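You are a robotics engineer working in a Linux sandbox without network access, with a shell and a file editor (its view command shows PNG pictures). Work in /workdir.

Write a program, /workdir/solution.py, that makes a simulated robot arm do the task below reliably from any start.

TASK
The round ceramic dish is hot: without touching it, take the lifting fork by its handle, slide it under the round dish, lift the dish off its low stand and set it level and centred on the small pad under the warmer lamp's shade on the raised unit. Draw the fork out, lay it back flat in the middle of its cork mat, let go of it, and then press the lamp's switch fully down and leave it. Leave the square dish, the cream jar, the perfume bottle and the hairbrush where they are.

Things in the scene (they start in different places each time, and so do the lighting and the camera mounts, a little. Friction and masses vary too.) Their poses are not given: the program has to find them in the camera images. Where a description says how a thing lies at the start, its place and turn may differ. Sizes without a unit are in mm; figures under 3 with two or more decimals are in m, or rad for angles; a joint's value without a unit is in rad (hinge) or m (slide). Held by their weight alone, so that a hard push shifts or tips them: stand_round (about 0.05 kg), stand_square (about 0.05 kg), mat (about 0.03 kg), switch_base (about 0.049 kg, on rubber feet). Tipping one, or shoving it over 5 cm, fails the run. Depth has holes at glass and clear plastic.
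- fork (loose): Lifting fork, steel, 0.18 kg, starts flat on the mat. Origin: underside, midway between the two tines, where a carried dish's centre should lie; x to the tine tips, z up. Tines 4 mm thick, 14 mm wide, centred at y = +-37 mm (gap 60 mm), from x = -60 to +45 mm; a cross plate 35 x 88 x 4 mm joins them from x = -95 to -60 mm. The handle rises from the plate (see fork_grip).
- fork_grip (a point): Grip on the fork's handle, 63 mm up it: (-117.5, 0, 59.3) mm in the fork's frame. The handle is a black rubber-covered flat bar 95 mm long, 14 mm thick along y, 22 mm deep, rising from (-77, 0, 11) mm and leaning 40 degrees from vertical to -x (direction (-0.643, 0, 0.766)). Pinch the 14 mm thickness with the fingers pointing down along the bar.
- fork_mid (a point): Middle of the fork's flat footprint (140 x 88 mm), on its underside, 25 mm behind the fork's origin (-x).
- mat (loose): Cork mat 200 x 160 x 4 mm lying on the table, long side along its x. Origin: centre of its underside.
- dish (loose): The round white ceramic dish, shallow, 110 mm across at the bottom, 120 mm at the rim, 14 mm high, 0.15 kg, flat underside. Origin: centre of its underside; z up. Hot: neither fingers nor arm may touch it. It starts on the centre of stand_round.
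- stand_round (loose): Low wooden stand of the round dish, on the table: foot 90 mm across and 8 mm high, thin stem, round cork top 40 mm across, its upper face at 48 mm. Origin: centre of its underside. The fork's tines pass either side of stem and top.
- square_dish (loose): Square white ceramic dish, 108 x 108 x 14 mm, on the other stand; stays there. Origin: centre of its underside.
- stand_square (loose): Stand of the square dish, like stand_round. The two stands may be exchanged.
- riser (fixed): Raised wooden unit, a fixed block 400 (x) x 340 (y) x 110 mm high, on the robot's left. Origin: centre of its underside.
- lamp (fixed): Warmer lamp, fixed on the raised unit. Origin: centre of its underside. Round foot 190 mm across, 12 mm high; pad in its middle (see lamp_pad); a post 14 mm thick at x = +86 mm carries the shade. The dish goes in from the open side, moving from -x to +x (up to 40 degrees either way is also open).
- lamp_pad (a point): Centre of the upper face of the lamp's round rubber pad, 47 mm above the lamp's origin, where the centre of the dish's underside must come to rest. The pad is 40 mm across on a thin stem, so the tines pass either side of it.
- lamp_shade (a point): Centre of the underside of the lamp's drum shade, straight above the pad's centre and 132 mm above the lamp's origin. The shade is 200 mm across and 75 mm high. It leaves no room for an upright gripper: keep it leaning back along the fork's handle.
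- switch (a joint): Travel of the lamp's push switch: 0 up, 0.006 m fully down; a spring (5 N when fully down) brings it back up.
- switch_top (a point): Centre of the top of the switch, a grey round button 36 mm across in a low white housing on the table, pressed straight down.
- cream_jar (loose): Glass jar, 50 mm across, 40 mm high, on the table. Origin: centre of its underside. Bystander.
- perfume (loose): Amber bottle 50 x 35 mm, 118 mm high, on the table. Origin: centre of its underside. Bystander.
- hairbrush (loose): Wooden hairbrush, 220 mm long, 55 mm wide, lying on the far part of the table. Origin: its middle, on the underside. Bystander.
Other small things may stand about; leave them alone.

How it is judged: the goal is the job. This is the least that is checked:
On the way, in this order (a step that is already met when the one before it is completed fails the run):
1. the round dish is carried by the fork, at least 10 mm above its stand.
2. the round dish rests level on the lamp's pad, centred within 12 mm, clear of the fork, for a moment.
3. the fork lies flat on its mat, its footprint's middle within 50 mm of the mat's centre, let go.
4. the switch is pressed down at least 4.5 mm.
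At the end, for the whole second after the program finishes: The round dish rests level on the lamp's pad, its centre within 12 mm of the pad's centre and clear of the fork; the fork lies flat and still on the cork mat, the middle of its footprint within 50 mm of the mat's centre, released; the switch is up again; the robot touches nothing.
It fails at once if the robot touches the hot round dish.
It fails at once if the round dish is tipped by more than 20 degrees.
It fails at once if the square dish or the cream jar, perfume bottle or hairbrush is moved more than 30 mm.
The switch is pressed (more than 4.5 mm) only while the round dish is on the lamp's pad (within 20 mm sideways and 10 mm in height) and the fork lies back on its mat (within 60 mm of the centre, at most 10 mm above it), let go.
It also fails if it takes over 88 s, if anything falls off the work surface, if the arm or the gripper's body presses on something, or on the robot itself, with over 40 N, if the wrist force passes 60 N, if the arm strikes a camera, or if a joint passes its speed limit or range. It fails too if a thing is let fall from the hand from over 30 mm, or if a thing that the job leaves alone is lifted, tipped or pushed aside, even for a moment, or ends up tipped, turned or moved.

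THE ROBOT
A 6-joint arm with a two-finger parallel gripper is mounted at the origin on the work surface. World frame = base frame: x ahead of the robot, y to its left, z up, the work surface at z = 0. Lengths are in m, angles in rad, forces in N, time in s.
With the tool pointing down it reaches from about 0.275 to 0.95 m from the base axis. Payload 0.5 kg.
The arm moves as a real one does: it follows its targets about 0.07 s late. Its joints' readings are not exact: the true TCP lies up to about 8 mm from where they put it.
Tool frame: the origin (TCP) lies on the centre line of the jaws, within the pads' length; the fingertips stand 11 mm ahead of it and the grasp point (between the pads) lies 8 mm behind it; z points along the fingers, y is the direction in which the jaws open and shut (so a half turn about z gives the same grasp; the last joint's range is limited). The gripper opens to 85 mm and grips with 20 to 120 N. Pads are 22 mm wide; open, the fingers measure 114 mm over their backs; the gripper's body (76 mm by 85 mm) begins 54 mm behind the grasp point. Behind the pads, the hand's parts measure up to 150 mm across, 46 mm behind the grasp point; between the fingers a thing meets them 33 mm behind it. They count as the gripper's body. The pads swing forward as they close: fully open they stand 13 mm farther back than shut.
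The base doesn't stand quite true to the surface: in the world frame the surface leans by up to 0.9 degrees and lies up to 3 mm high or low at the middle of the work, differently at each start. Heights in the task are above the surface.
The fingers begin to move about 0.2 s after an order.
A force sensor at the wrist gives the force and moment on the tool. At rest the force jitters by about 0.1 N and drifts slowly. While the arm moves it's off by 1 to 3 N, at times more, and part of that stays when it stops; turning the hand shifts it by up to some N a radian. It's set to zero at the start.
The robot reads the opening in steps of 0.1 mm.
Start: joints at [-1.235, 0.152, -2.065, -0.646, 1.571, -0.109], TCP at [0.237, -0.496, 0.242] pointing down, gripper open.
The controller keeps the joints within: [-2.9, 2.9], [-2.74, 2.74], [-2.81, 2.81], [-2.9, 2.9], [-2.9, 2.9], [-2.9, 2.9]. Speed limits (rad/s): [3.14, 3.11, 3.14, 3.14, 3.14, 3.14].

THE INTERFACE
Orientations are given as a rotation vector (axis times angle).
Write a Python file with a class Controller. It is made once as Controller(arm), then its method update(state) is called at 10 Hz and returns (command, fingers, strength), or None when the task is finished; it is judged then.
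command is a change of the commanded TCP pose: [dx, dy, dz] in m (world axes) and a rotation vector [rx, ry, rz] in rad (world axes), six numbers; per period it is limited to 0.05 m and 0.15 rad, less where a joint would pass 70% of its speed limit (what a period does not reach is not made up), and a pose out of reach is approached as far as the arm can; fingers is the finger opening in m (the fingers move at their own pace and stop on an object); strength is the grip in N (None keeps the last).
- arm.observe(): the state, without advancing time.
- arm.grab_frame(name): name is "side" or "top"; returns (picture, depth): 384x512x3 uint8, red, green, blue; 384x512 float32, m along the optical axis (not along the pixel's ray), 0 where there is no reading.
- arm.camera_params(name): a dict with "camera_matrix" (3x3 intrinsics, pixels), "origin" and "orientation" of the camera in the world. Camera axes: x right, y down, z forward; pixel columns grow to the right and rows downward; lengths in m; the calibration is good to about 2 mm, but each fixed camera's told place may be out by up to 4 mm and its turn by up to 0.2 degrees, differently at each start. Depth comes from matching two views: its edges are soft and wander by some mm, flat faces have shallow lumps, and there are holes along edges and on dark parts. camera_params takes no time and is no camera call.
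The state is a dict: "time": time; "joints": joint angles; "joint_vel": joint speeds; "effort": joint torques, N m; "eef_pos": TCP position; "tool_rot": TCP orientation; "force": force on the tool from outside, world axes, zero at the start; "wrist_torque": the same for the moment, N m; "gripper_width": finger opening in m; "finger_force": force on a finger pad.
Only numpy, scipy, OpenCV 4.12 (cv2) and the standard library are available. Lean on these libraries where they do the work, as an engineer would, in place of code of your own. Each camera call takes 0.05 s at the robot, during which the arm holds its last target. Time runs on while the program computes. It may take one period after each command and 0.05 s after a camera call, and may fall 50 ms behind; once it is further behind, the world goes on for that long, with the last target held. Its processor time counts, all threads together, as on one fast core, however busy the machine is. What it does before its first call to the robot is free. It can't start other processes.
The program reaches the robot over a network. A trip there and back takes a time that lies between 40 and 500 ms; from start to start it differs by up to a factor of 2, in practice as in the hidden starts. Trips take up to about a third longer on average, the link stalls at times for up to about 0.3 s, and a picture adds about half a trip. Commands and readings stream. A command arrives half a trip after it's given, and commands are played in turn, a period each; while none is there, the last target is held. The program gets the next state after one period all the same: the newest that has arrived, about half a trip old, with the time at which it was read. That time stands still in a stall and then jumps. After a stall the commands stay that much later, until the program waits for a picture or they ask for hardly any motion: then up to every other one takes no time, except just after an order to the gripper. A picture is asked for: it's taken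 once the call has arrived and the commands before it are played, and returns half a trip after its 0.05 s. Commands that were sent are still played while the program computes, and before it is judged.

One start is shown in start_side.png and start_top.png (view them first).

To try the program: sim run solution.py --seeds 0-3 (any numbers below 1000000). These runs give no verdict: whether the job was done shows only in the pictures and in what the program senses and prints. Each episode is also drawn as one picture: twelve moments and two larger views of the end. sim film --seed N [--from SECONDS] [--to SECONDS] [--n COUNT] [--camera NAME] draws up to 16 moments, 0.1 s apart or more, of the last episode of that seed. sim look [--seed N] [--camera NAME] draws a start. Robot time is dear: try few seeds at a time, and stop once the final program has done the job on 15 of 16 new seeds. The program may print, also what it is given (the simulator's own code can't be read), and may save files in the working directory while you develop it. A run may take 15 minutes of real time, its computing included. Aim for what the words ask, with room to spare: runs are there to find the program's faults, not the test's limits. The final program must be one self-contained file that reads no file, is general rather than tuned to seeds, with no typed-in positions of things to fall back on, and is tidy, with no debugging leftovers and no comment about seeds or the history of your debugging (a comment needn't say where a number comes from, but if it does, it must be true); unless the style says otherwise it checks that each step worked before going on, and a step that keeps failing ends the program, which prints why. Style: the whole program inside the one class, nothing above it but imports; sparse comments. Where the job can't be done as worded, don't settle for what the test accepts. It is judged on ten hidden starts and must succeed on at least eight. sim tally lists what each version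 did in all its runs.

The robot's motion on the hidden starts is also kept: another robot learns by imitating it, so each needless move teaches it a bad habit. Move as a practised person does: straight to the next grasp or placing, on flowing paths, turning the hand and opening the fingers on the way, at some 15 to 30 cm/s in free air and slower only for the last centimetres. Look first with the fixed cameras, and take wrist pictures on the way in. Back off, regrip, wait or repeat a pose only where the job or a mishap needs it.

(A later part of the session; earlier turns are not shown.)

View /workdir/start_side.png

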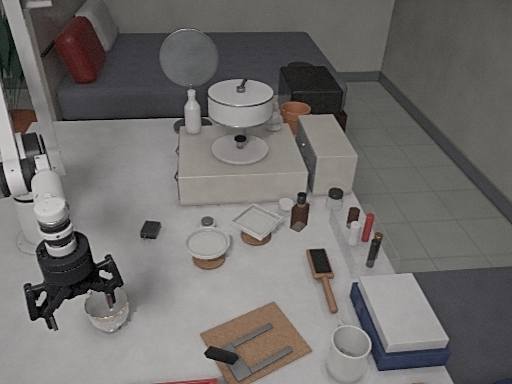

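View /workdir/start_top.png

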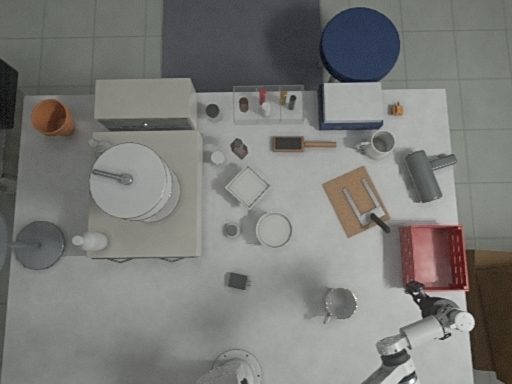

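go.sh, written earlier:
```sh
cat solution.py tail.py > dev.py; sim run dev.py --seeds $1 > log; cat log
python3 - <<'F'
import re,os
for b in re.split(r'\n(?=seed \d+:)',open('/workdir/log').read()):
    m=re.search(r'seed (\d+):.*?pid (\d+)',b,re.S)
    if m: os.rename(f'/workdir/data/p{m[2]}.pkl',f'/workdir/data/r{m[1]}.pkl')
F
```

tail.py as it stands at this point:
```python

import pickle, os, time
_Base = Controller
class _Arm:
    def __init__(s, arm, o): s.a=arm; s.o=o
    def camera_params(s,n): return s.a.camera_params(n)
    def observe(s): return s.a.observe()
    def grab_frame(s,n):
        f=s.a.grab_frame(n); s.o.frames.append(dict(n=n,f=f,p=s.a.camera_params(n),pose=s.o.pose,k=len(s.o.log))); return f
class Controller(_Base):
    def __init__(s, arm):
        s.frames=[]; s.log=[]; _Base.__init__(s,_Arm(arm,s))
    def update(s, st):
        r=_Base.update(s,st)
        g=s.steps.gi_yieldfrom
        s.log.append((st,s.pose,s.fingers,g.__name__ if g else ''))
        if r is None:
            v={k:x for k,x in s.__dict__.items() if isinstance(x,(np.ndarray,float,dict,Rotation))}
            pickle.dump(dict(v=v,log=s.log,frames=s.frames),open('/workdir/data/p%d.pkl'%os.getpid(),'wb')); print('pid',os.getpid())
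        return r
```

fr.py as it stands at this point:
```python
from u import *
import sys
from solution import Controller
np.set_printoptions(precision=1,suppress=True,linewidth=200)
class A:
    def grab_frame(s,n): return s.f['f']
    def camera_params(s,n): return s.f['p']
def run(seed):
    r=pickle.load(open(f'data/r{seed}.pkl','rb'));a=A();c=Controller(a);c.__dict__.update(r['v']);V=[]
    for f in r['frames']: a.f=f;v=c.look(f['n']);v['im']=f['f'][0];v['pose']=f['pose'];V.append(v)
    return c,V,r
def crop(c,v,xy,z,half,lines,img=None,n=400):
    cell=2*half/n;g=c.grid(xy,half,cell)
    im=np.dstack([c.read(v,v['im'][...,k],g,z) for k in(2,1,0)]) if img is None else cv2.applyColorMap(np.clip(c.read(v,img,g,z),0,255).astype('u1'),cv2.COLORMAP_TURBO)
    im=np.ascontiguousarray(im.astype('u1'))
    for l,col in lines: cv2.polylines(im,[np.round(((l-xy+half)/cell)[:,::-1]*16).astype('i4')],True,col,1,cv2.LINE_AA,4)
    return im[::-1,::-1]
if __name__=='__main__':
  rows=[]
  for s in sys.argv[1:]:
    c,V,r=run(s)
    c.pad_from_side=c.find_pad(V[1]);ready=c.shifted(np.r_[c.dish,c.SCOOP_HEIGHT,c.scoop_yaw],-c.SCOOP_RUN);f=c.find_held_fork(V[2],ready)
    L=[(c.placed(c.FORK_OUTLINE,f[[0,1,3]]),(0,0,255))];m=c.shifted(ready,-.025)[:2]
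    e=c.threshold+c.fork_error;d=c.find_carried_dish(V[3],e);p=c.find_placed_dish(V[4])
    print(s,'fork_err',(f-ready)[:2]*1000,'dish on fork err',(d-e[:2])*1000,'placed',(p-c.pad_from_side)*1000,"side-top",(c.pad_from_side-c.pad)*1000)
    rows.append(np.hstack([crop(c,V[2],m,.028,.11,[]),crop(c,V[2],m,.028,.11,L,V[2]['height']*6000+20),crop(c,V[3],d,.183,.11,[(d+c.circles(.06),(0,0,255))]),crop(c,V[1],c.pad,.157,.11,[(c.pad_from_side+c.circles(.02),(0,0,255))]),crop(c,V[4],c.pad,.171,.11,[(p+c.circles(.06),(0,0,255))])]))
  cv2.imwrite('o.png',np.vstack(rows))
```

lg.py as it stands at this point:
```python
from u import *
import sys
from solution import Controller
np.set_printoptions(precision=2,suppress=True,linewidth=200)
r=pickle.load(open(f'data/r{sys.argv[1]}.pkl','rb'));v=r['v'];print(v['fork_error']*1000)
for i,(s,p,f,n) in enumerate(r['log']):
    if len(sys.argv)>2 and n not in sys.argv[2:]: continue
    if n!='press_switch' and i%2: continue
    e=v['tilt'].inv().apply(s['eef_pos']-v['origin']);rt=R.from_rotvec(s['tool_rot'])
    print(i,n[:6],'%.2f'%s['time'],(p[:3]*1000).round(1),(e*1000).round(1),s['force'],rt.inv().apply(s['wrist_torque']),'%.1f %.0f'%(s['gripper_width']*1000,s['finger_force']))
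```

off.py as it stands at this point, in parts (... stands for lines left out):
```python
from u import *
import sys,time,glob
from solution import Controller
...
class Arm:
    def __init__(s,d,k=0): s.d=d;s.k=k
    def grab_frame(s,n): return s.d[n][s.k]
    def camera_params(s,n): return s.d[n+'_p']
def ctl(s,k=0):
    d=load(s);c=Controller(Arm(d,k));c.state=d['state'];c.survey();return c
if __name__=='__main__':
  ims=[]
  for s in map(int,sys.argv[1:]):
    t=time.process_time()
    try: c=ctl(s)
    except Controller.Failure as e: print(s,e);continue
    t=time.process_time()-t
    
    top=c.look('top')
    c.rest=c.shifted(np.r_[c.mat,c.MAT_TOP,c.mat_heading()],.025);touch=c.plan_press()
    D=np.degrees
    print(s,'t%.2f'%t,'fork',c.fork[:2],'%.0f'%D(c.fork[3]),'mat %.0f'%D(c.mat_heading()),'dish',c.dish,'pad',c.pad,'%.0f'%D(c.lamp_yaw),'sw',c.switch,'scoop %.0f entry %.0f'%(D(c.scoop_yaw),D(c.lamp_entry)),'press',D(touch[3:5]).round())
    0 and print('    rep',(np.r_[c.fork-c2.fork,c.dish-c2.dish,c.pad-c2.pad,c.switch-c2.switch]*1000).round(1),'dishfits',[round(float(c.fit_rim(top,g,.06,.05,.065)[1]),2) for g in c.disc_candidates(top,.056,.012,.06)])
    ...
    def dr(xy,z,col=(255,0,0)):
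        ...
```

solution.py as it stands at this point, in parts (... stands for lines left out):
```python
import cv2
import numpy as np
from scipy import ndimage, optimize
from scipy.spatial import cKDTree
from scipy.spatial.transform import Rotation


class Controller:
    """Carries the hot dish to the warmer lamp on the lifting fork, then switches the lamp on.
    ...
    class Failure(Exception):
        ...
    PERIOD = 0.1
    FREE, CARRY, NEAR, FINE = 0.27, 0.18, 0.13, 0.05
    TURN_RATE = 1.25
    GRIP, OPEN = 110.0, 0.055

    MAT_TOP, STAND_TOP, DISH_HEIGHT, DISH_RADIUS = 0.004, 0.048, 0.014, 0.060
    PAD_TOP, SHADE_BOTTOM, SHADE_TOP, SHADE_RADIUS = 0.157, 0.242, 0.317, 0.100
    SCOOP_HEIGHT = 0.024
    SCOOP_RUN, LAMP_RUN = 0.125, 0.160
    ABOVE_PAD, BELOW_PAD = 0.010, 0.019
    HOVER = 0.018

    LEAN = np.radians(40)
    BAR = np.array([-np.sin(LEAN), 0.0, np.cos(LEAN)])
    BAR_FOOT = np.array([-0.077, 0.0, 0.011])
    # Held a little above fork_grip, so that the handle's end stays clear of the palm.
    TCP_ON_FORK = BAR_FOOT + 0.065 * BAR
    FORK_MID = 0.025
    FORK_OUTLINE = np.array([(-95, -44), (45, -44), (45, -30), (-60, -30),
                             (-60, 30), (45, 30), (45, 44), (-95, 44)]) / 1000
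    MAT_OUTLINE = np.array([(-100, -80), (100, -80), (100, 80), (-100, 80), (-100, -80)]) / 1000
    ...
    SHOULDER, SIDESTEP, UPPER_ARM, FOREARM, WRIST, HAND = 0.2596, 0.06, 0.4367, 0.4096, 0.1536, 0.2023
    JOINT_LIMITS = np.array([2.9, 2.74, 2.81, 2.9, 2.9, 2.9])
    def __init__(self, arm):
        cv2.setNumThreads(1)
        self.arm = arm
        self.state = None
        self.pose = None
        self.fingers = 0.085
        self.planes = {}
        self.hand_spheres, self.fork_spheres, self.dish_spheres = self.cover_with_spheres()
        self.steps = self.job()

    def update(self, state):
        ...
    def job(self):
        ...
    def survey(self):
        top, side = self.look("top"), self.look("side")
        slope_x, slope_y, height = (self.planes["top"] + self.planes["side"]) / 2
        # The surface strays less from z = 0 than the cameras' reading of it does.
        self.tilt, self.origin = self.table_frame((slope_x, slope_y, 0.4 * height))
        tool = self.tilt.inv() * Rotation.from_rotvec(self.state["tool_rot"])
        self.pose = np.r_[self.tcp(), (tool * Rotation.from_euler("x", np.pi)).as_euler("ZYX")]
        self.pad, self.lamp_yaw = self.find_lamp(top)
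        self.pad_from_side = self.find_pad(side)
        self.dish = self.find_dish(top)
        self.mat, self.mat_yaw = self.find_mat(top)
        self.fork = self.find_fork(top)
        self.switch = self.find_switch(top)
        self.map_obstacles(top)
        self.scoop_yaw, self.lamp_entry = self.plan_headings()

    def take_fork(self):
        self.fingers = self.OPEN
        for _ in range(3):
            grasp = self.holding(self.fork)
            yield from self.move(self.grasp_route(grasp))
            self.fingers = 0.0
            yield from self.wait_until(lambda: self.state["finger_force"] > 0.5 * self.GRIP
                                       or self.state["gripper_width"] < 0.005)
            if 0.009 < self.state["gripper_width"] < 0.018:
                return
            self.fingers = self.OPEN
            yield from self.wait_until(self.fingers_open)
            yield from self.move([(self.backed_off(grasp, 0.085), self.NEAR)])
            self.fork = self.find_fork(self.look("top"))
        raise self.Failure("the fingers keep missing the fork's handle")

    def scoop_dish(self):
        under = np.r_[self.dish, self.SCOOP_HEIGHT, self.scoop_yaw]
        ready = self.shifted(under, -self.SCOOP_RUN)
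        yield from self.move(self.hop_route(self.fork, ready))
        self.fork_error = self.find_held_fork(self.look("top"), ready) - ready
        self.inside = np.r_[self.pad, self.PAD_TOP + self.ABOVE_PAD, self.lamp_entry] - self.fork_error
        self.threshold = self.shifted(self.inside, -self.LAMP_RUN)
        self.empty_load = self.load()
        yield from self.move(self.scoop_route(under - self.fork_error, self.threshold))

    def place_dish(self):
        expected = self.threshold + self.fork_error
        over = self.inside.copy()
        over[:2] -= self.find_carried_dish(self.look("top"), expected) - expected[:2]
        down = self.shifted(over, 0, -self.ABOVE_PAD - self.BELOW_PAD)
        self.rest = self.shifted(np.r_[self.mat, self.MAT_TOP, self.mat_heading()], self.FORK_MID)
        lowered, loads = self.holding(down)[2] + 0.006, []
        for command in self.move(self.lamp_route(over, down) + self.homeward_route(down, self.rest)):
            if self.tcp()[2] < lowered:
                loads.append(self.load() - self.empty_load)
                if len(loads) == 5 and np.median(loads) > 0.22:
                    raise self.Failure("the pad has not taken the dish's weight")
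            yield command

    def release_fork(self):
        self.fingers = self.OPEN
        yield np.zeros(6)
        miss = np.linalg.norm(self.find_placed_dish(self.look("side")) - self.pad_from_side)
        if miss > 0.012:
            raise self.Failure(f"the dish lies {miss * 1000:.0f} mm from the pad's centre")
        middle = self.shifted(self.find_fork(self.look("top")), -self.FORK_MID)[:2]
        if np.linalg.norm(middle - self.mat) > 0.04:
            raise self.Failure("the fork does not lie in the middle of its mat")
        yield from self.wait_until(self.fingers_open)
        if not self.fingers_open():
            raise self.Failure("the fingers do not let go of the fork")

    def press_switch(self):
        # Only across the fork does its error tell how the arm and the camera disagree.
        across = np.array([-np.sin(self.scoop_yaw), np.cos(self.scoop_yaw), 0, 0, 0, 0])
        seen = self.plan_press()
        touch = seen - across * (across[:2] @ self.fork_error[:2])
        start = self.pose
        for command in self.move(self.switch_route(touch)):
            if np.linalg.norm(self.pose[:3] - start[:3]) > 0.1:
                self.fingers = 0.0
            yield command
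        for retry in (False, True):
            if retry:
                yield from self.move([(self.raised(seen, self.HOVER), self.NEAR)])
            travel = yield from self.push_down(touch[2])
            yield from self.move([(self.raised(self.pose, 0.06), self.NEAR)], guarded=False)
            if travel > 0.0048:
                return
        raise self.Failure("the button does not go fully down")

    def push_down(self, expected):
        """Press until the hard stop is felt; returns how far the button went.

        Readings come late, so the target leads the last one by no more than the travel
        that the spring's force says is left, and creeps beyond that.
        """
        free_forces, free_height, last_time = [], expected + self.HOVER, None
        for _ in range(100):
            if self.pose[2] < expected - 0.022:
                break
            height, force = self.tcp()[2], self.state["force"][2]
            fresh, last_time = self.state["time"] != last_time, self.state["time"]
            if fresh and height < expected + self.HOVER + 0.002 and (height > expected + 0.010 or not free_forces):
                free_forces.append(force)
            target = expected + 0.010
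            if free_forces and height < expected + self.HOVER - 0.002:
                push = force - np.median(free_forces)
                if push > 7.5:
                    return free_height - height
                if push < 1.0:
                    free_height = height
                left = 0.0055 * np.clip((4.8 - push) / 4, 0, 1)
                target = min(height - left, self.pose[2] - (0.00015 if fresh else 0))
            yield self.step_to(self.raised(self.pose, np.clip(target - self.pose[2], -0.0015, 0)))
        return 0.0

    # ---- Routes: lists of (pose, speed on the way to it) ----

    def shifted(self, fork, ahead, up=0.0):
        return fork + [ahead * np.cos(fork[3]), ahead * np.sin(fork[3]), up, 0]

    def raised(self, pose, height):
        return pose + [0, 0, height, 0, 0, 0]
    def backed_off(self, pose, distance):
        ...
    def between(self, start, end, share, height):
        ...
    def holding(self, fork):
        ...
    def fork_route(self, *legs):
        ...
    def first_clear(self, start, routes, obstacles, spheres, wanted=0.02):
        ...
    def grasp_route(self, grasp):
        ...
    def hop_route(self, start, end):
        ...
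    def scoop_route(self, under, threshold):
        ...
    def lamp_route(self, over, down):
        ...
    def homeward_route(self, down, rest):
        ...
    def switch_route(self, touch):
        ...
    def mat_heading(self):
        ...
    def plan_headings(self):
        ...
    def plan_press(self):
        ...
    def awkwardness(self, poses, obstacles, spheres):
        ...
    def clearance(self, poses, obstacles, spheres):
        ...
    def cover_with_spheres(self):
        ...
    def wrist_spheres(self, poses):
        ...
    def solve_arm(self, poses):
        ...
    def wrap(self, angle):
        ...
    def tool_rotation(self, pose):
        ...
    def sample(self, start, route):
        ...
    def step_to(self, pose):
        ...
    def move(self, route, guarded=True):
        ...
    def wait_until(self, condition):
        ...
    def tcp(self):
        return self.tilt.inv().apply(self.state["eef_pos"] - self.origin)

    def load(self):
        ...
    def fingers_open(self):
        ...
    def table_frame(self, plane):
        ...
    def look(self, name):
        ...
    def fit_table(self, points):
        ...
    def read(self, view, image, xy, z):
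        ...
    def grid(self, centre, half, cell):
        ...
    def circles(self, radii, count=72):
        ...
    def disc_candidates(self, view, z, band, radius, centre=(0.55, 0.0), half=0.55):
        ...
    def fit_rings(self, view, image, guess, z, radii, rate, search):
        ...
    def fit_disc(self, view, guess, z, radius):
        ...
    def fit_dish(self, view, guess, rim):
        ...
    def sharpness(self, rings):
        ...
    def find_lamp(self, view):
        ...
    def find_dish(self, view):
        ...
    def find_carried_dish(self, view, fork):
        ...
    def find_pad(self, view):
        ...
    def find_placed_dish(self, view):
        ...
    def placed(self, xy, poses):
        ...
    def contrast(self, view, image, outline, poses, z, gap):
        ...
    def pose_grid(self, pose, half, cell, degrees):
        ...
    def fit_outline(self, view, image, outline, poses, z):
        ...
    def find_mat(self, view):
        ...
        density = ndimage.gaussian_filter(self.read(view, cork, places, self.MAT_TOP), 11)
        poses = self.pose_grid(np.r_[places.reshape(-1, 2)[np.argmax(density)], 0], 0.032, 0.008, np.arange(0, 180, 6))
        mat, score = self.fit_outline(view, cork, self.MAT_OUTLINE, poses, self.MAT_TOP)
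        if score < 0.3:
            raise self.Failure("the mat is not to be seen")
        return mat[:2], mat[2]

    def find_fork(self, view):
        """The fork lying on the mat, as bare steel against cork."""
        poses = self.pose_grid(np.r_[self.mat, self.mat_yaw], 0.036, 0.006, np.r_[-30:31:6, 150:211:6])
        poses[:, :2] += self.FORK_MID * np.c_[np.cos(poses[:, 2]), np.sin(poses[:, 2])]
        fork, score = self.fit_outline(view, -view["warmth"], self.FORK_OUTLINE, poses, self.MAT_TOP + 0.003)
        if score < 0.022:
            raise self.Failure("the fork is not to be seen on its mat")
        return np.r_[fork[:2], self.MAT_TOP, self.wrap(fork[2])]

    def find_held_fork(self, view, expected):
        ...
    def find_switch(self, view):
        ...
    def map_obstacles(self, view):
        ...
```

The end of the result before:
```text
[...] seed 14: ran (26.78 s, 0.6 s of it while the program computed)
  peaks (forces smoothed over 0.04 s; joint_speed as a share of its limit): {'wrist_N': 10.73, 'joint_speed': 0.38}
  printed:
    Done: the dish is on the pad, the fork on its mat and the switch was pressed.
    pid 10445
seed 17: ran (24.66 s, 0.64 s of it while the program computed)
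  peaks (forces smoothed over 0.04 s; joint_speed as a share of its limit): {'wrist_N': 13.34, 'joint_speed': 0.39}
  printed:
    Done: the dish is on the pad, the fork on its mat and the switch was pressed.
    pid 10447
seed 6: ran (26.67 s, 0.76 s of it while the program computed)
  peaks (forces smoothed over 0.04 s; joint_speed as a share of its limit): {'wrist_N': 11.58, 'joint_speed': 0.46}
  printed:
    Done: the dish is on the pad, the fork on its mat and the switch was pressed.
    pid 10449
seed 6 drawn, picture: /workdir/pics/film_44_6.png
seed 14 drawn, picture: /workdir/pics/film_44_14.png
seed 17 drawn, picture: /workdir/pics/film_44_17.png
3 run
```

```bash
cd /workdir; cat > chk.py <<'E'
from fr import *
rows=[]
for s in sys.argv[1:]:
    c,V,r=run(s);L=r['log']
    T=np.array([x[0]['time'] for x in L]);N=np.array([x[3] for x in L]);F=np.array([x[0]['force'] for x in L])
    E=np.array([c.tilt.inv().apply(x[0]['eef_pos']-c.origin) for x in L]);M=np.array([R.from_rotvec(x[0]['tool_rot']).inv().apply(x[0]['wrist_torque']) for x in L])
    out=' '.join('%s F%.1f Mx%.2f'%(n[:5],np.linalg.norm(F[N==n][6:],axis=1).max(),abs(M[N==n][6:,0]).max()) for n in('take_fork','scoop_dish','place_dish'))
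    i=np.flatnonzero(N=='press_switch');k=i[np.argmin(E[i,2])];base=np.median(F[[j for j in i if j<k and .010<E[j,2]-E[k,2]<.022],2]);j=max(j for j in i if j<k and F[j,2]-base<1)
    mid=c.shifted(c.find_fork(V[5]),-.025)[:2]-c.mat
    print(s,out,'| bottom-pred %.1f travel %.1f peak %.0f'%((E[k,2]-c.switch[2]-.005)*1000,(E[j,2]-E[k,2])*1000,F[i,2].max()),'fork-mat',mid*1000,'t_press %.1f'%T[k])
E
python3 fr.py 6 14 17; python3 chk.py 2 3 4 6 14 17; sim film --seed 6 --from 3 --to 8 --n 6 --camera top
```

View /workdir/o.png

View /workdir/pics/film_44_14.png

```text
6 fork_err [1. 4.] dish on fork err [-2.5 -4.5] placed [ 0.5 -0. ] side-top [5.7 2.4]
14 fork_err [-2. 10.] dish on fork err [-9. -1.] placed [0.4 4.4] side-top [ -1.4 -16.5]
17 fork_err [-7. 15.] dish on fork err [ 3. -3.] placed [-2.6 -0.5] side-top [  3.2 -13.3]
2 take_ F3.1 Mx0.12 scoop F4.7 Mx0.10 place F5.4 Mx0.10 | bottom-pred 1.1 travel 6.9 peak 10 fork-mat [1.4 0. ] t_press 24.0
3 take_ F3.2 Mx0.03 scoop F4.8 Mx0.12 place F5.3 Mx0.05 | bottom-pred -2.1 travel 7.5 peak 12 fork-mat [-0.7  1.6] t_press 24.5
4 take_ F3.0 Mx0.09 scoop F5.2 Mx0.13 place F5.4 Mx0.14 | bottom-pred 3.1 travel 7.5 peak 12 fork-mat [-1.5  4.8] t_press 22.5
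6 take_ F3.7 Mx0.08 scoop F5.7 Mx0.05 place F5.7 Mx0.07 | bottom-pred 4.4 travel 6.3 peak 12 fork-mat [-0.9  2.8] t_press 24.5
14 take_ F2.9 Mx0.06 scoop F5.7 Mx0.15 place F4.6 Mx0.09 | bottom-pred 0.5 travel 7.2 peak 10 fork-mat [0.  6.6] t_press 24.6
17 take_ F3.6 Mx0.08 scoop F7.1 Mx0.12 place F5.1 Mx0.06 | bottom-pred 0.7 travel 6.5 peak 12 fork-mat [-7.3  8.5] t_press 22.5
picture: /workdir/pics/part_0_6.png
```

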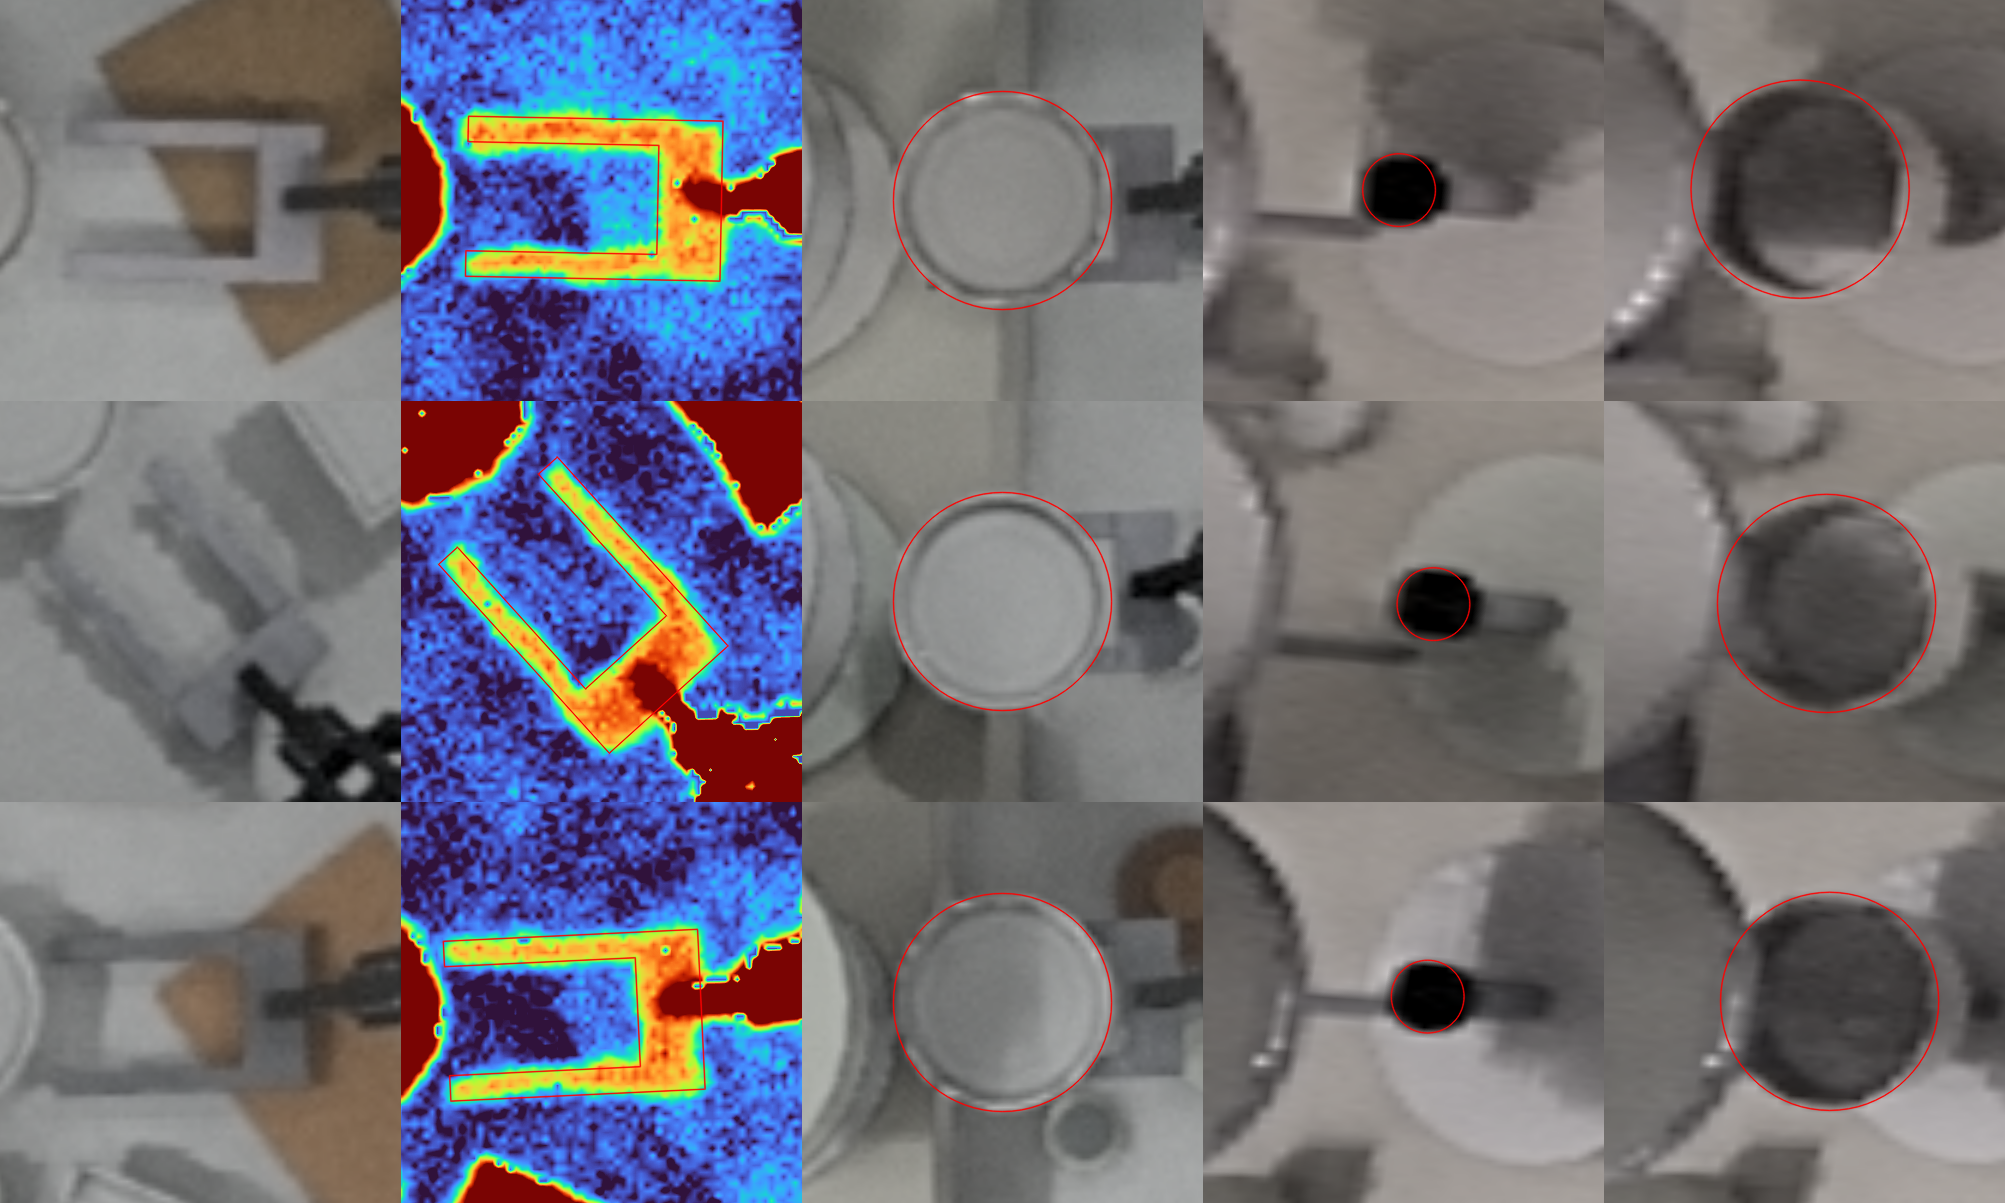

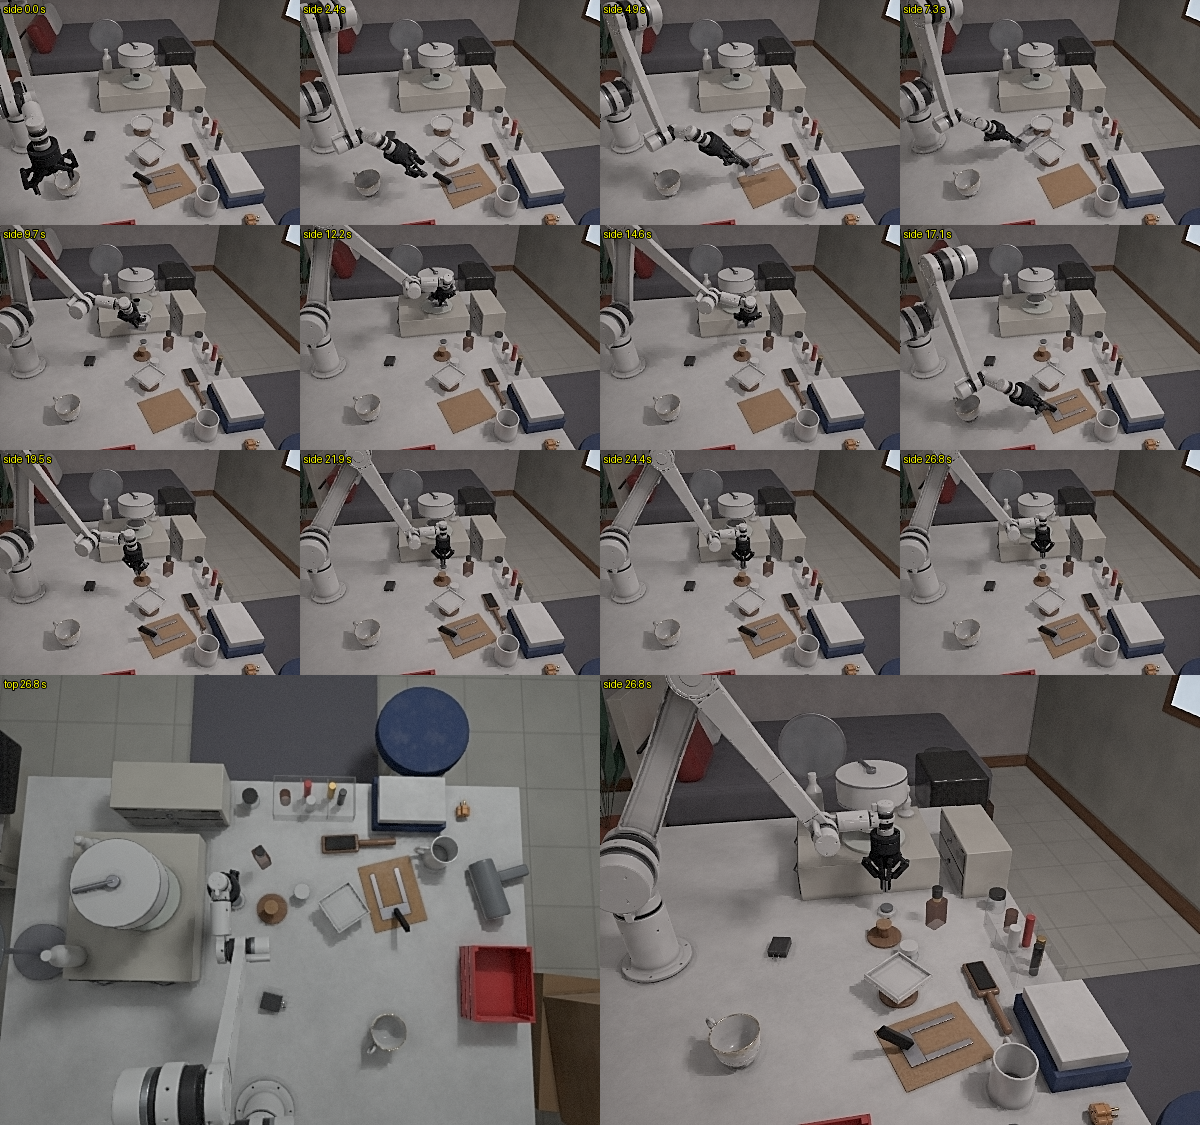

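```bash
cd /workdir; python3 - <<'E'
s=open('solution.py').read()
a=s.index('    def take_fork(');b=s.index('    def push_down(')
s=s[:a]+'''    def take_fork(self):
        self.fingers = self.OPEN
        for _ in range(3):
            grasp = self.holding(self.fork)
            yield from self.move(self.grasp_route(grasp))
            self.fingers = 0.0
            yield from self.wait_until(lambda: not self.fingers_open())
            pinched = self.find_fork(self.look("top"), self.fork)
            yield from self.wait_until(lambda: self.state["finger_force"] > 0.5 * self.GRIP
                                       or self.state["gripper_width"] < 0.005)
            if 0.009 < self.state["gripper_width"] < 0.018:
                self.note_fork(pinched, self.fork)
                self.fork[:2] = pinched[:2]
                return
            self.fingers = self.OPEN
            yield from self.wait_until(self.fingers_open)
            yield from self.move([(self.backed_off(grasp, 0.085), self.NEAR)])
            self.fork = self.find_fork(self.look("top"))
        raise self.Failure("the fingers keep missing the fork's handle")

    def scoop_dish(self):
        under = np.r_[self.dish, self.SCOOP_HEIGHT, self.scoop_yaw]
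        ready = self.shifted(under, -self.SCOOP_RUN)
        yield from self.move(self.hop_route(self.fork, ready))
        self.note_fork(self.find_held_fork(self.look("top"), ready), ready)
        self.empty_load = self.load()
        yield from self.move(self.scoop_route(under, self.threshold))

    def place_dish(self):
        dish = self.find_carried_dish(self.look("top"), self.threshold)
        over = self.shifted(self.threshold, self.LAMP_RUN)
        over[:2] -= dish - self.threshold[:2]
        down = self.shifted(over, 0, -self.ABOVE_PAD - self.BELOW_PAD)
        # Back at the mat, the offset that was measured there holds again.
        offset_at_mat, _ = self.sightings[0]
        rest = self.rest + np.r_[self.offset - offset_at_mat, 0, 0]
        lowered, loads = self.holding(down)[2] + 0.006, []
        for command in self.move(self.lamp_route(over, down) + self.homeward_route(down, rest)):
            if self.tcp()[2] < lowered:
                loads.append(self.load() - self.empty_load)
                if len(loads) == 5 and np.median(loads) > 0.22:
                    raise self.Failure("the pad has not taken the dish's weight")
            yield command

    def release_fork(self):
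        self.fingers = self.OPEN
        yield np.zeros(6)
        miss = np.linalg.norm(self.find_placed_dish(self.look("side")) - self.pad_from_side)
        if miss > 0.012:
            raise self.Failure(f"the dish lies {miss * 1000:.0f} mm from the pad's centre")
        if np.linalg.norm(self.find_fork(self.look("top"), self.rest)[:2] - self.rest[:2]) > 0.025:
            raise self.Failure("the fork does not lie in the middle of its mat")
        yield from self.wait_until(self.fingers_open)
        if not self.fingers_open():
            raise self.Failure("the fingers do not let go of the fork")

    def press_switch(self):
        self.adopt_offset(self.bare_hand_offset())
        touch, start = self.plan_press(), self.pose
        for command in self.move(self.switch_route(touch)):
            if np.linalg.norm(self.pose[:3] - start[:3]) > 0.1:
                self.fingers = 0.0
            yield command
        for retry in (False, True):
            if retry:
                yield from self.move([(self.raised(touch, self.HOVER), self.NEAR)])
            travel = yield from self.push_down(touch[2])
            yield from self.move([(self.raised(self.pose, 0.06), self.NEAR)], guarded=False)
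            if travel > 0.0048:
                return
        raise self.Failure("the button does not go fully down")

'''+s[b:]
s=s.replace('''    # ---- Routes''','''    # ---- The offset between where the arm's readings and the top camera put things ----

    def note_fork(self, seen, expected):
        self.adopt_offset(self.offset + seen[:2] - expected[:2])
        self.sightings.append((self.offset, expected[3]))

    def adopt_offset(self, offset):
        self.pose = self.pose + np.r_[offset - self.offset, 0, 0, 0, 0]
        self.offset = offset

    def bare_hand_offset(self):
        """The jaws centre the fork only sideways, so only that part of a sighting is the hand's."""
        offsets, yaws = map(np.array, zip(*self.sightings))
        across = np.c_[-np.sin(yaws), np.cos(yaws)]
        return np.linalg.solve(across.T @ across + 0.2 * np.eye(2), across.T @ np.sum(across * offsets, axis=1))

    # ---- Routes''')
s=s.replace('''        self.scoop_yaw, self.lamp_entry = self.plan_headings()
''','''        self.scoop_yaw, entry = self.plan_headings()
        self.threshold = self.shifted(np.r_[self.pad, self.PAD_TOP + self.ABOVE_PAD, entry], -self.LAMP_RUN)
        self.rest = self.shifted(np.r_[self.mat, self.MAT_TOP, self.mat_heading()], self.FORK_MID)
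''')
s=s.replace('''        self.planes = {}
''','''        self.planes = {}
        self.offset, self.sightings = np.zeros(2), []
''')
s=s.replace('''self.state["eef_pos"] - self.origin)
''','''self.state["eef_pos"] - self.origin) + np.r_[self.offset, 0]
''')
s=s.replace('''    def find_fork(self, view):''','''    def find_fork(self, view, near=None):''')
s=s.replace('''        poses = self.pose_grid(np.r_[self.mat, self.mat_yaw], 0.036, 0.006, np.r_[-30:31:6, 150:211:6])
        poses[:, :2] += self.FORK_MID * np.c_[np.cos(poses[:, 2]), np.sin(poses[:, 2])]
''','''        if near is None:
            poses = self.pose_grid(np.r_[self.mat, self.mat_yaw], 0.036, 0.006, np.r_[-30:31:6, 150:211:6])
            poses[:, :2] += self.FORK_MID * np.c_[np.cos(poses[:, 2]), np.sin(poses[:, 2])]
        else:
            poses = self.pose_grid(near[[0, 1, 3]], 0.03, 0.006, [0])
''')
s=s.replace("left = 0.0055 * np.clip((4.8 - push) / 4, 0, 1)","left = self.BUTTON_TRAVEL * np.clip((self.BUTTON_FORCE - push) / 4, 0, 1)").replace("0.00015 if","0.0002 if").replace("push > 7.5","push > 1.5 * self.BUTTON_FORCE")
s=s.replace("    HOVER = 0.018\n","    BUTTON_TRAVEL, BUTTON_FORCE, HOVER = 0.006, 5.0, 0.018\n").replace("travel > 0.0048","travel > 0.8 * self.BUTTON_TRAVEL")
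s=s.replace("from scipy import ndimage, optimize","from scipy import ndimage")
open('solution.py','w').write(s)
s=open('tail.py').read().replace("(np.ndarray,float,dict,Rotation)","(np.ndarray,float,dict,Rotation)) or k=='sightings' or isinstance(x,(float,)");open('tail.py','w').write(s)
s=open('fr.py').read().replace("V[4]","V[5]").replace("V[3]","V[4]").replace("V[2]","V[3]").replace("c.threshold+c.fork_error","c.threshold").replace("print(s,'fork_err'","print(s,'grasp',c.sightings[0][0]*1000,'hand',c.offset*1000,'fork_err'");open('fr.py','w').write(s)
E
sed -i 's/V\[5\]/V[6]/' chk.py; sed -i "s/;print(v\['fork_error'\]\*1000)//" lg.py; sed -i 's/c.lamp_entry/c.threshold[3]/g' off.py; cat solution.py | sed -n 1,110p; bash go.sh 100-103;  python3 fr.py 100 101 102 103; python3 chk.py 100 101 102 103; python3 lg.py 100 take_fork scoop_dish | sed -n 12,32p
```

View /workdir/o.png

```text
import cv2
import numpy as np
from scipy import ndimage
from scipy.spatial import cKDTree
from scipy.spatial.transform import Rotation


class Controller:
    """Carries the hot dish to the warmer lamp on the lifting fork, then switches the lamp on.

    Work is planned in the table frame: the world frame levelled to the measured surface.
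    A pose is the TCP's (x, y, z, yaw, pitch, roll); a fork pose is (x, y, z, yaw).
    """

    class Failure(Exception):
        pass

    PERIOD = 0.1
    FREE, CARRY, NEAR, FINE = 0.27, 0.18, 0.13, 0.05
    TURN_RATE = 1.25
    GRIP, OPEN = 110.0, 0.055

    MAT_TOP, STAND_TOP, DISH_HEIGHT, DISH_RADIUS = 0.004, 0.048, 0.014, 0.060
    PAD_TOP, SHADE_BOTTOM, SHADE_TOP, SHADE_RADIUS = 0.157, 0.242, 0.317, 0.100
    SCOOP_HEIGHT = 0.024
    SCOOP_RUN, LAMP_RUN = 0.125, 0.160
    ABOVE_PAD, BELOW_PAD = 0.010, 0.019
    BUTTON_TRAVEL, BUTTON_FORCE, HOVER = 0.006, 5.0, 0.018

    LEAN = np.radians(40)
    BAR = np.array([-np.sin(LEAN), 0.0, np.cos(LEAN)])
    BAR_FOOT = np.array([-0.077, 0.0, 0.011])
    # Held a little above fork_grip, so that the handle's end stays clear of the palm.
    TCP_ON_FORK = BAR_FOOT + 0.065 * BAR
    FORK_MID = 0.025
    FORK_OUTLINE = np.array([(-95, -44), (45, -44), (45, -30), (-60, -30),
                             (-60, 30), (45, 30), (45, 44), (-95, 44)]) / 1000
    MAT_OUTLINE = np.array([(-100, -80), (100, -80), (100, 80), (-100, 80), (-100, -80)]) / 1000

    # Link lengths fitted to the arm's joint and TCP readings.
    SHOULDER, SIDESTEP, UPPER_ARM, FOREARM, WRIST, HAND = 0.2596, 0.06, 0.4367, 0.4096, 0.1536, 0.2023
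    JOINT_LIMITS = np.array([2.9, 2.74, 2.81, 2.9, 2.9, 2.9])

    def __init__(self, arm):
        cv2.setNumThreads(1)
        self.arm = arm
        self.state = None
        self.pose = None
        self.fingers = 0.085
        self.planes = {}
        self.offset, self.sightings = np.zeros(2), []
        self.hand_spheres, self.fork_spheres, self.dish_spheres = self.cover_with_spheres()
        self.steps = self.job()

    def update(self, state):
        self.state = state
        try:
            return next(self.steps), self.fingers, self.GRIP
        except StopIteration:
            return None
        except self.Failure as reason:
            print(f"Stopped: {reason}")
            return None

    # ---- The job ----

    def job(self):
        self.survey()
        yield from self.take_fork()
        yield from self.scoop_dish()
        yield from self.place_dish()
        yield from self.release_fork()
        yield from self.press_switch()
        print("Done: the dish is on the pad, the fork on its mat and the switch was pressed.")

    def survey(self):
        top, side = self.look("top"), self.look("side")
        slope_x, slope_y, height = (self.planes["top"] + self.planes["side"]) / 2
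        # The surface strays less from z = 0 than the cameras' reading of it does.
        self.tilt, self.origin = self.table_frame((slope_x, slope_y, 0.4 * height))
        tool = self.tilt.inv() * Rotation.from_rotvec(self.state["tool_rot"])
        self.pose = np.r_[self.tcp(), (tool * Rotation.from_euler("x", np.pi)).as_euler("ZYX")]
        self.pad, self.lamp_yaw = self.find_lamp(top)
        self.pad_from_side = self.find_pad(side)
        self.dish = self.find_dish(top)
        self.mat, self.mat_yaw = self.find_mat(top)
        self.fork = self.find_fork(top)
        self.switch = self.find_switch(top)
        self.map_obstacles(top)
        self.scoop_yaw, entry = self.plan_headings()
        self.threshold = self.shifted(np.r_[self.pad, self.PAD_TOP + self.ABOVE_PAD, entry], -self.LAMP_RUN)
        self.rest = self.shifted(np.r_[self.mat, self.MAT_TOP, self.mat_heading()], self.FORK_MID)

    def take_fork(self):
        self.fingers = self.OPEN
        for _ in range(3):
            grasp = self.holding(self.fork)
            yield from self.move(self.grasp_route(grasp))
            self.fingers = 0.0
            yield from self.wait_until(lambda: not self.fingers_open())
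            pinched = self.find_fork(self.look("top"), self.fork)
            yield from self.wait_until(lambda: self.state["finger_force"] > 0.5 * self.GRIP
                                       or self.state["gripper_width"] < 0.005)
            if 0.009 < self.state["gripper_width"] < 0.018:
                self.note_fork(pinched, self.fork)
                self.fork[:2] = pinched[:2]
                return
            self.fingers = self.OPEN
            yield from self.wait_until(self.fingers_open)
            yield from self.move([(self.backed_off(grasp, 0.085), self.NEAR)])
seed 100: ran (25.84 s, 0.82 s of it while the program computed)
  peaks (forces smoothed over 0.04 s; joint_speed as a share of its limit): {'wrist_N': 13.83, 'joint_speed': 0.41}
  printed:
    Done: the dish is on the pad, the fork on its mat and the switch was pressed.
    pid 13318
seed 101: ran (27.51 s, 0.42 s of it while the program computed)
  peaks (forces smoothed over 0.04 s; joint_speed as a share of its limit): {'wrist_N': 10.55, 'joint_speed': 0.39}
  printed:
    Done: the dish is on the pad, the fork on its mat and the switch was pressed.
    pid 13320
seed 102: ran (25.13 s, 0.7 s of it while the program computed)
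  peaks (forces smoothed over 0.04 s; joint_speed as a share of its limit): {'wrist_N': 15.48, 'joint_speed': 0.38}
  printed:
    Done: the dish is on the pad, the fork on its mat and the switch was pressed.
    pid 13319
seed 103: ran (2.68 s, 1.07 s of it while the program computed)
  peaks (forces smoothed over 0.04 s; joint_speed as a share of its limit): {'wrist_N': 0.02, 'joint_speed': 0.0}
  printed:
    Stopped: something stands in the way
    pid 13322
seed 100 drawn, picture: /workdir/pics/film_48_100.png
seed 101 drawn, picture: /workdir/pics/film_48_101.png
seed 102 drawn, picture: /workdir/pics/film_48_102.png
4 run
100 grasp [0.6 0. ] hand [-3.3 -1.3] fork_err [-2.  6.] dish on fork err [-2.5 -2. ] placed [-0.8 -1.2] side-top [-0.3 -1.4]
101 grasp [-0.6  1.4] hand [-1.6  1.6] fork_err [-1.  2.] dish on fork err [-2.  -2.5] placed [0.4 2.3] side-top [-1.9 -3.4]
102 grasp [-0.6  4. ] hand [-2.8  2.7] fork_err [-2.  0.] dish on fork err [ 0.  -4.5] placed [-0.7 -0.9] side-top [-1.5 -9.6]
100 take_ F3.4 Mx0.03 scoop F4.8 Mx0.13 place F4.5 Mx0.06 | bottom-pred 3.5 travel 7.4 peak 14 fork-mat [-0.7  0.5] t_press 23.6
101 take_ F3.5 Mx0.05 scoop F6.4 Mx0.11 place F6.3 Mx0.06 | bottom-pred -0.0 travel 7.4 peak 10 fork-mat [-1.3 -0.5] t_press 25.4
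102 take_ F3.3 Mx0.04 scoop F6.5 Mx0.13 place F5.2 Mx0.09 | bottom-pred 1.4 travel 6.4 peak 14 fork-mat [-3.2  2.2] t_press 22.9
22 take_f 3.24 [ 383.2 -442.5   71.7] [ 361.7 -457.7  103. ] [2.72 0.79 1.11] [-0.   -0.41 -0.01] 55.0 0
24 take_f 3.45 [ 387.8 -439.7   65.4] [ 376.2 -448.8   82.6] [1.32 0.74 0.31] [ 0.02 -0.41  0.  ] 55.0 0
26 take_f 3.65 [ 388.2 -439.5   64.8] [ 384.7 -443.2   70.9] [0.7  0.51 1.73] [ 0.02 -0.41  0.01] 55.0 0
28 take_f 3.85 [ 388.2 -439.5   64.8] [ 388.1 -440.3   65.8] [0.65 1.27 0.8 ] [ 0.03 -0.39 -0.01] 55.0 0
30 take_f 4.04 [ 388.2 -439.5   64.8] [ 388.3 -440.3   65.8] [0.37 1.33 0.77] [ 0.01 -0.4  -0.02] 55.0 0
32 take_f 4.22 [ 388.2 -439.5   64.8] [ 388.3 -440.3   65.8] [0.37 1.42 0.8 ] [ 0.01 -0.4   0.  ] 41.8 0
34 scoop_ 4.71 [ 388.8 -439.5   65. ] [ 388.7 -440.4   66.2] [-0.82  1.3   3.39] [ 0.07 -0.26 -0.06] 12.6 107
36 scoop_ 4.92 [ 389.8 -439.6   70.9] [ 388.7 -440.4   66.1] [-1.59  1.49  5.37] [ 0.13 -0.05 -0.1 ] 12.6 107
38 scoop_ 5.12 [ 403.  -440.7   88.8] [ 388.6 -439.5   66.2] [ 0.37 -1.33  4.05] [-0.63 -0.02 -0.13] 12.6 107
40 scoop_ 5.33 [ 435.1 -441.4   99.7] [ 393.2 -433.8   74.6] [-1.6   1.78 -1.15] [ 0.05 -0.76 -0.02] 12.6 107
42 scoop_ 5.53 [ 467.7 -439.8   95.1] [ 419.8 -437.2   93.5] [-0.64  0.89 -0.7 ] [-0.01 -0.7  -0.01] 12.5 107
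44 scoop_ 5.72 [ 485.  -437.8   86.7] [ 456.  -438.6   98.1] [ 1.86  0.07 -0.14] [-0.05 -0.67 -0.01] 12.5 107
46 scoop_ 5.90 [ 488.2 -437.4   84.8] [ 476.4 -435.8   89.2] [ 2.68  1.38 -1.64] [-0.05 -0.68 -0.01] 12.5 107
48 scoop_ 6.11 [ 486.4 -431.1   84.8] [ 486.4 -435.5   83.9] [ 0.65  0.79 -0.41] [-0.03 -0.69 -0.02] 12.5 107
50 scoop_ 6.58 [ 490.3 -423.1   84.8] [ 487.7 -437.5   85.5] [-0.07  1.72 -0.63] [-0.01 -0.69 -0.02] 12.5 107
52 scoop_ 6.78 [ 500.6 -402.2   84.8] [ 490.1 -435.8   85.6] [-0.21  0.09 -0.3 ] [-0.03 -0.74 -0.02] 12.5 107
54 scoop_ 6.97 [ 512.1 -378.9   84.8] [ 497.8 -417.7   83.2] [ 0.7   1.67 -0.05] [ 0.01 -0.71 -0.02] 12.5 107
56 scoop_ 7.17 [ 523.5 -355.7   84.8] [ 509.6 -393.8   85.2] [ 0.75  0.18 -0.16] [-0.   -0.68 -0.02] 12.5 107
58 scoop_ 7.38 [ 532.7 -336.8   84.8] [ 521.  -370.5   85.4] [ 0.77  0.89 -1.44] [-0.01 -0.69 -0.01] 12.5 107
60 scoop_ 7.58 [ 537.3 -326.7   85.7] [ 531.7 -348.3   85.4] [ 1.15  0.62 -0.59] [ 0.01 -0.68 -0.02] 12.5 107
62 scoop_ 7.78 [ 538.8 -323.2   91.9] [ 537.5 -335.8   85.6] [-0.07  0.8  -1.4 ] [-0.01 -0.69 -0.02] 12.5 107
Traceback (most recent call last):
  File "/workdir/fr.py", line 22, in <module>
    c.pad_from_side=c.find_pad(V[1]);ready=c.shifted(np.r_[c.dish,c.SCOOP_HEIGHT,c.scoop_yaw],-c.SCOOP_RUN);f=c.find_held_fork(V[3],ready)
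                                                                                                                               ~^^^
IndexError: list index out of range
Traceback (most recent call last):
  File "/workdir/chk.py", line 7, in <module>
    out=' '.join('%s F%.1f Mx%.2f'%(n[:5],np.linalg.norm(F[N==n][6:],axis=1).max(),abs(M[N==n][6:,0]).max()) for n in('take_fork','scoop_dish','place_dish'))
  File "/workdir/chk.py", line 7, in <genexpr>
    out=' '.join('%s F%.1f Mx%.2f'%(n[:5],np.linalg.norm(F[N==n][6:],axis=1).max(),abs(M[N==n][6:,0]).max()) for n in('take_fork','scoop_dish','place_dish'))
                                          ~~~~~~~~~~~~~~~~~~~~~~~~~~~~~~~~~~~~~~^^
ValueError: zero-size array to reduction operation maximum which has no identity
```

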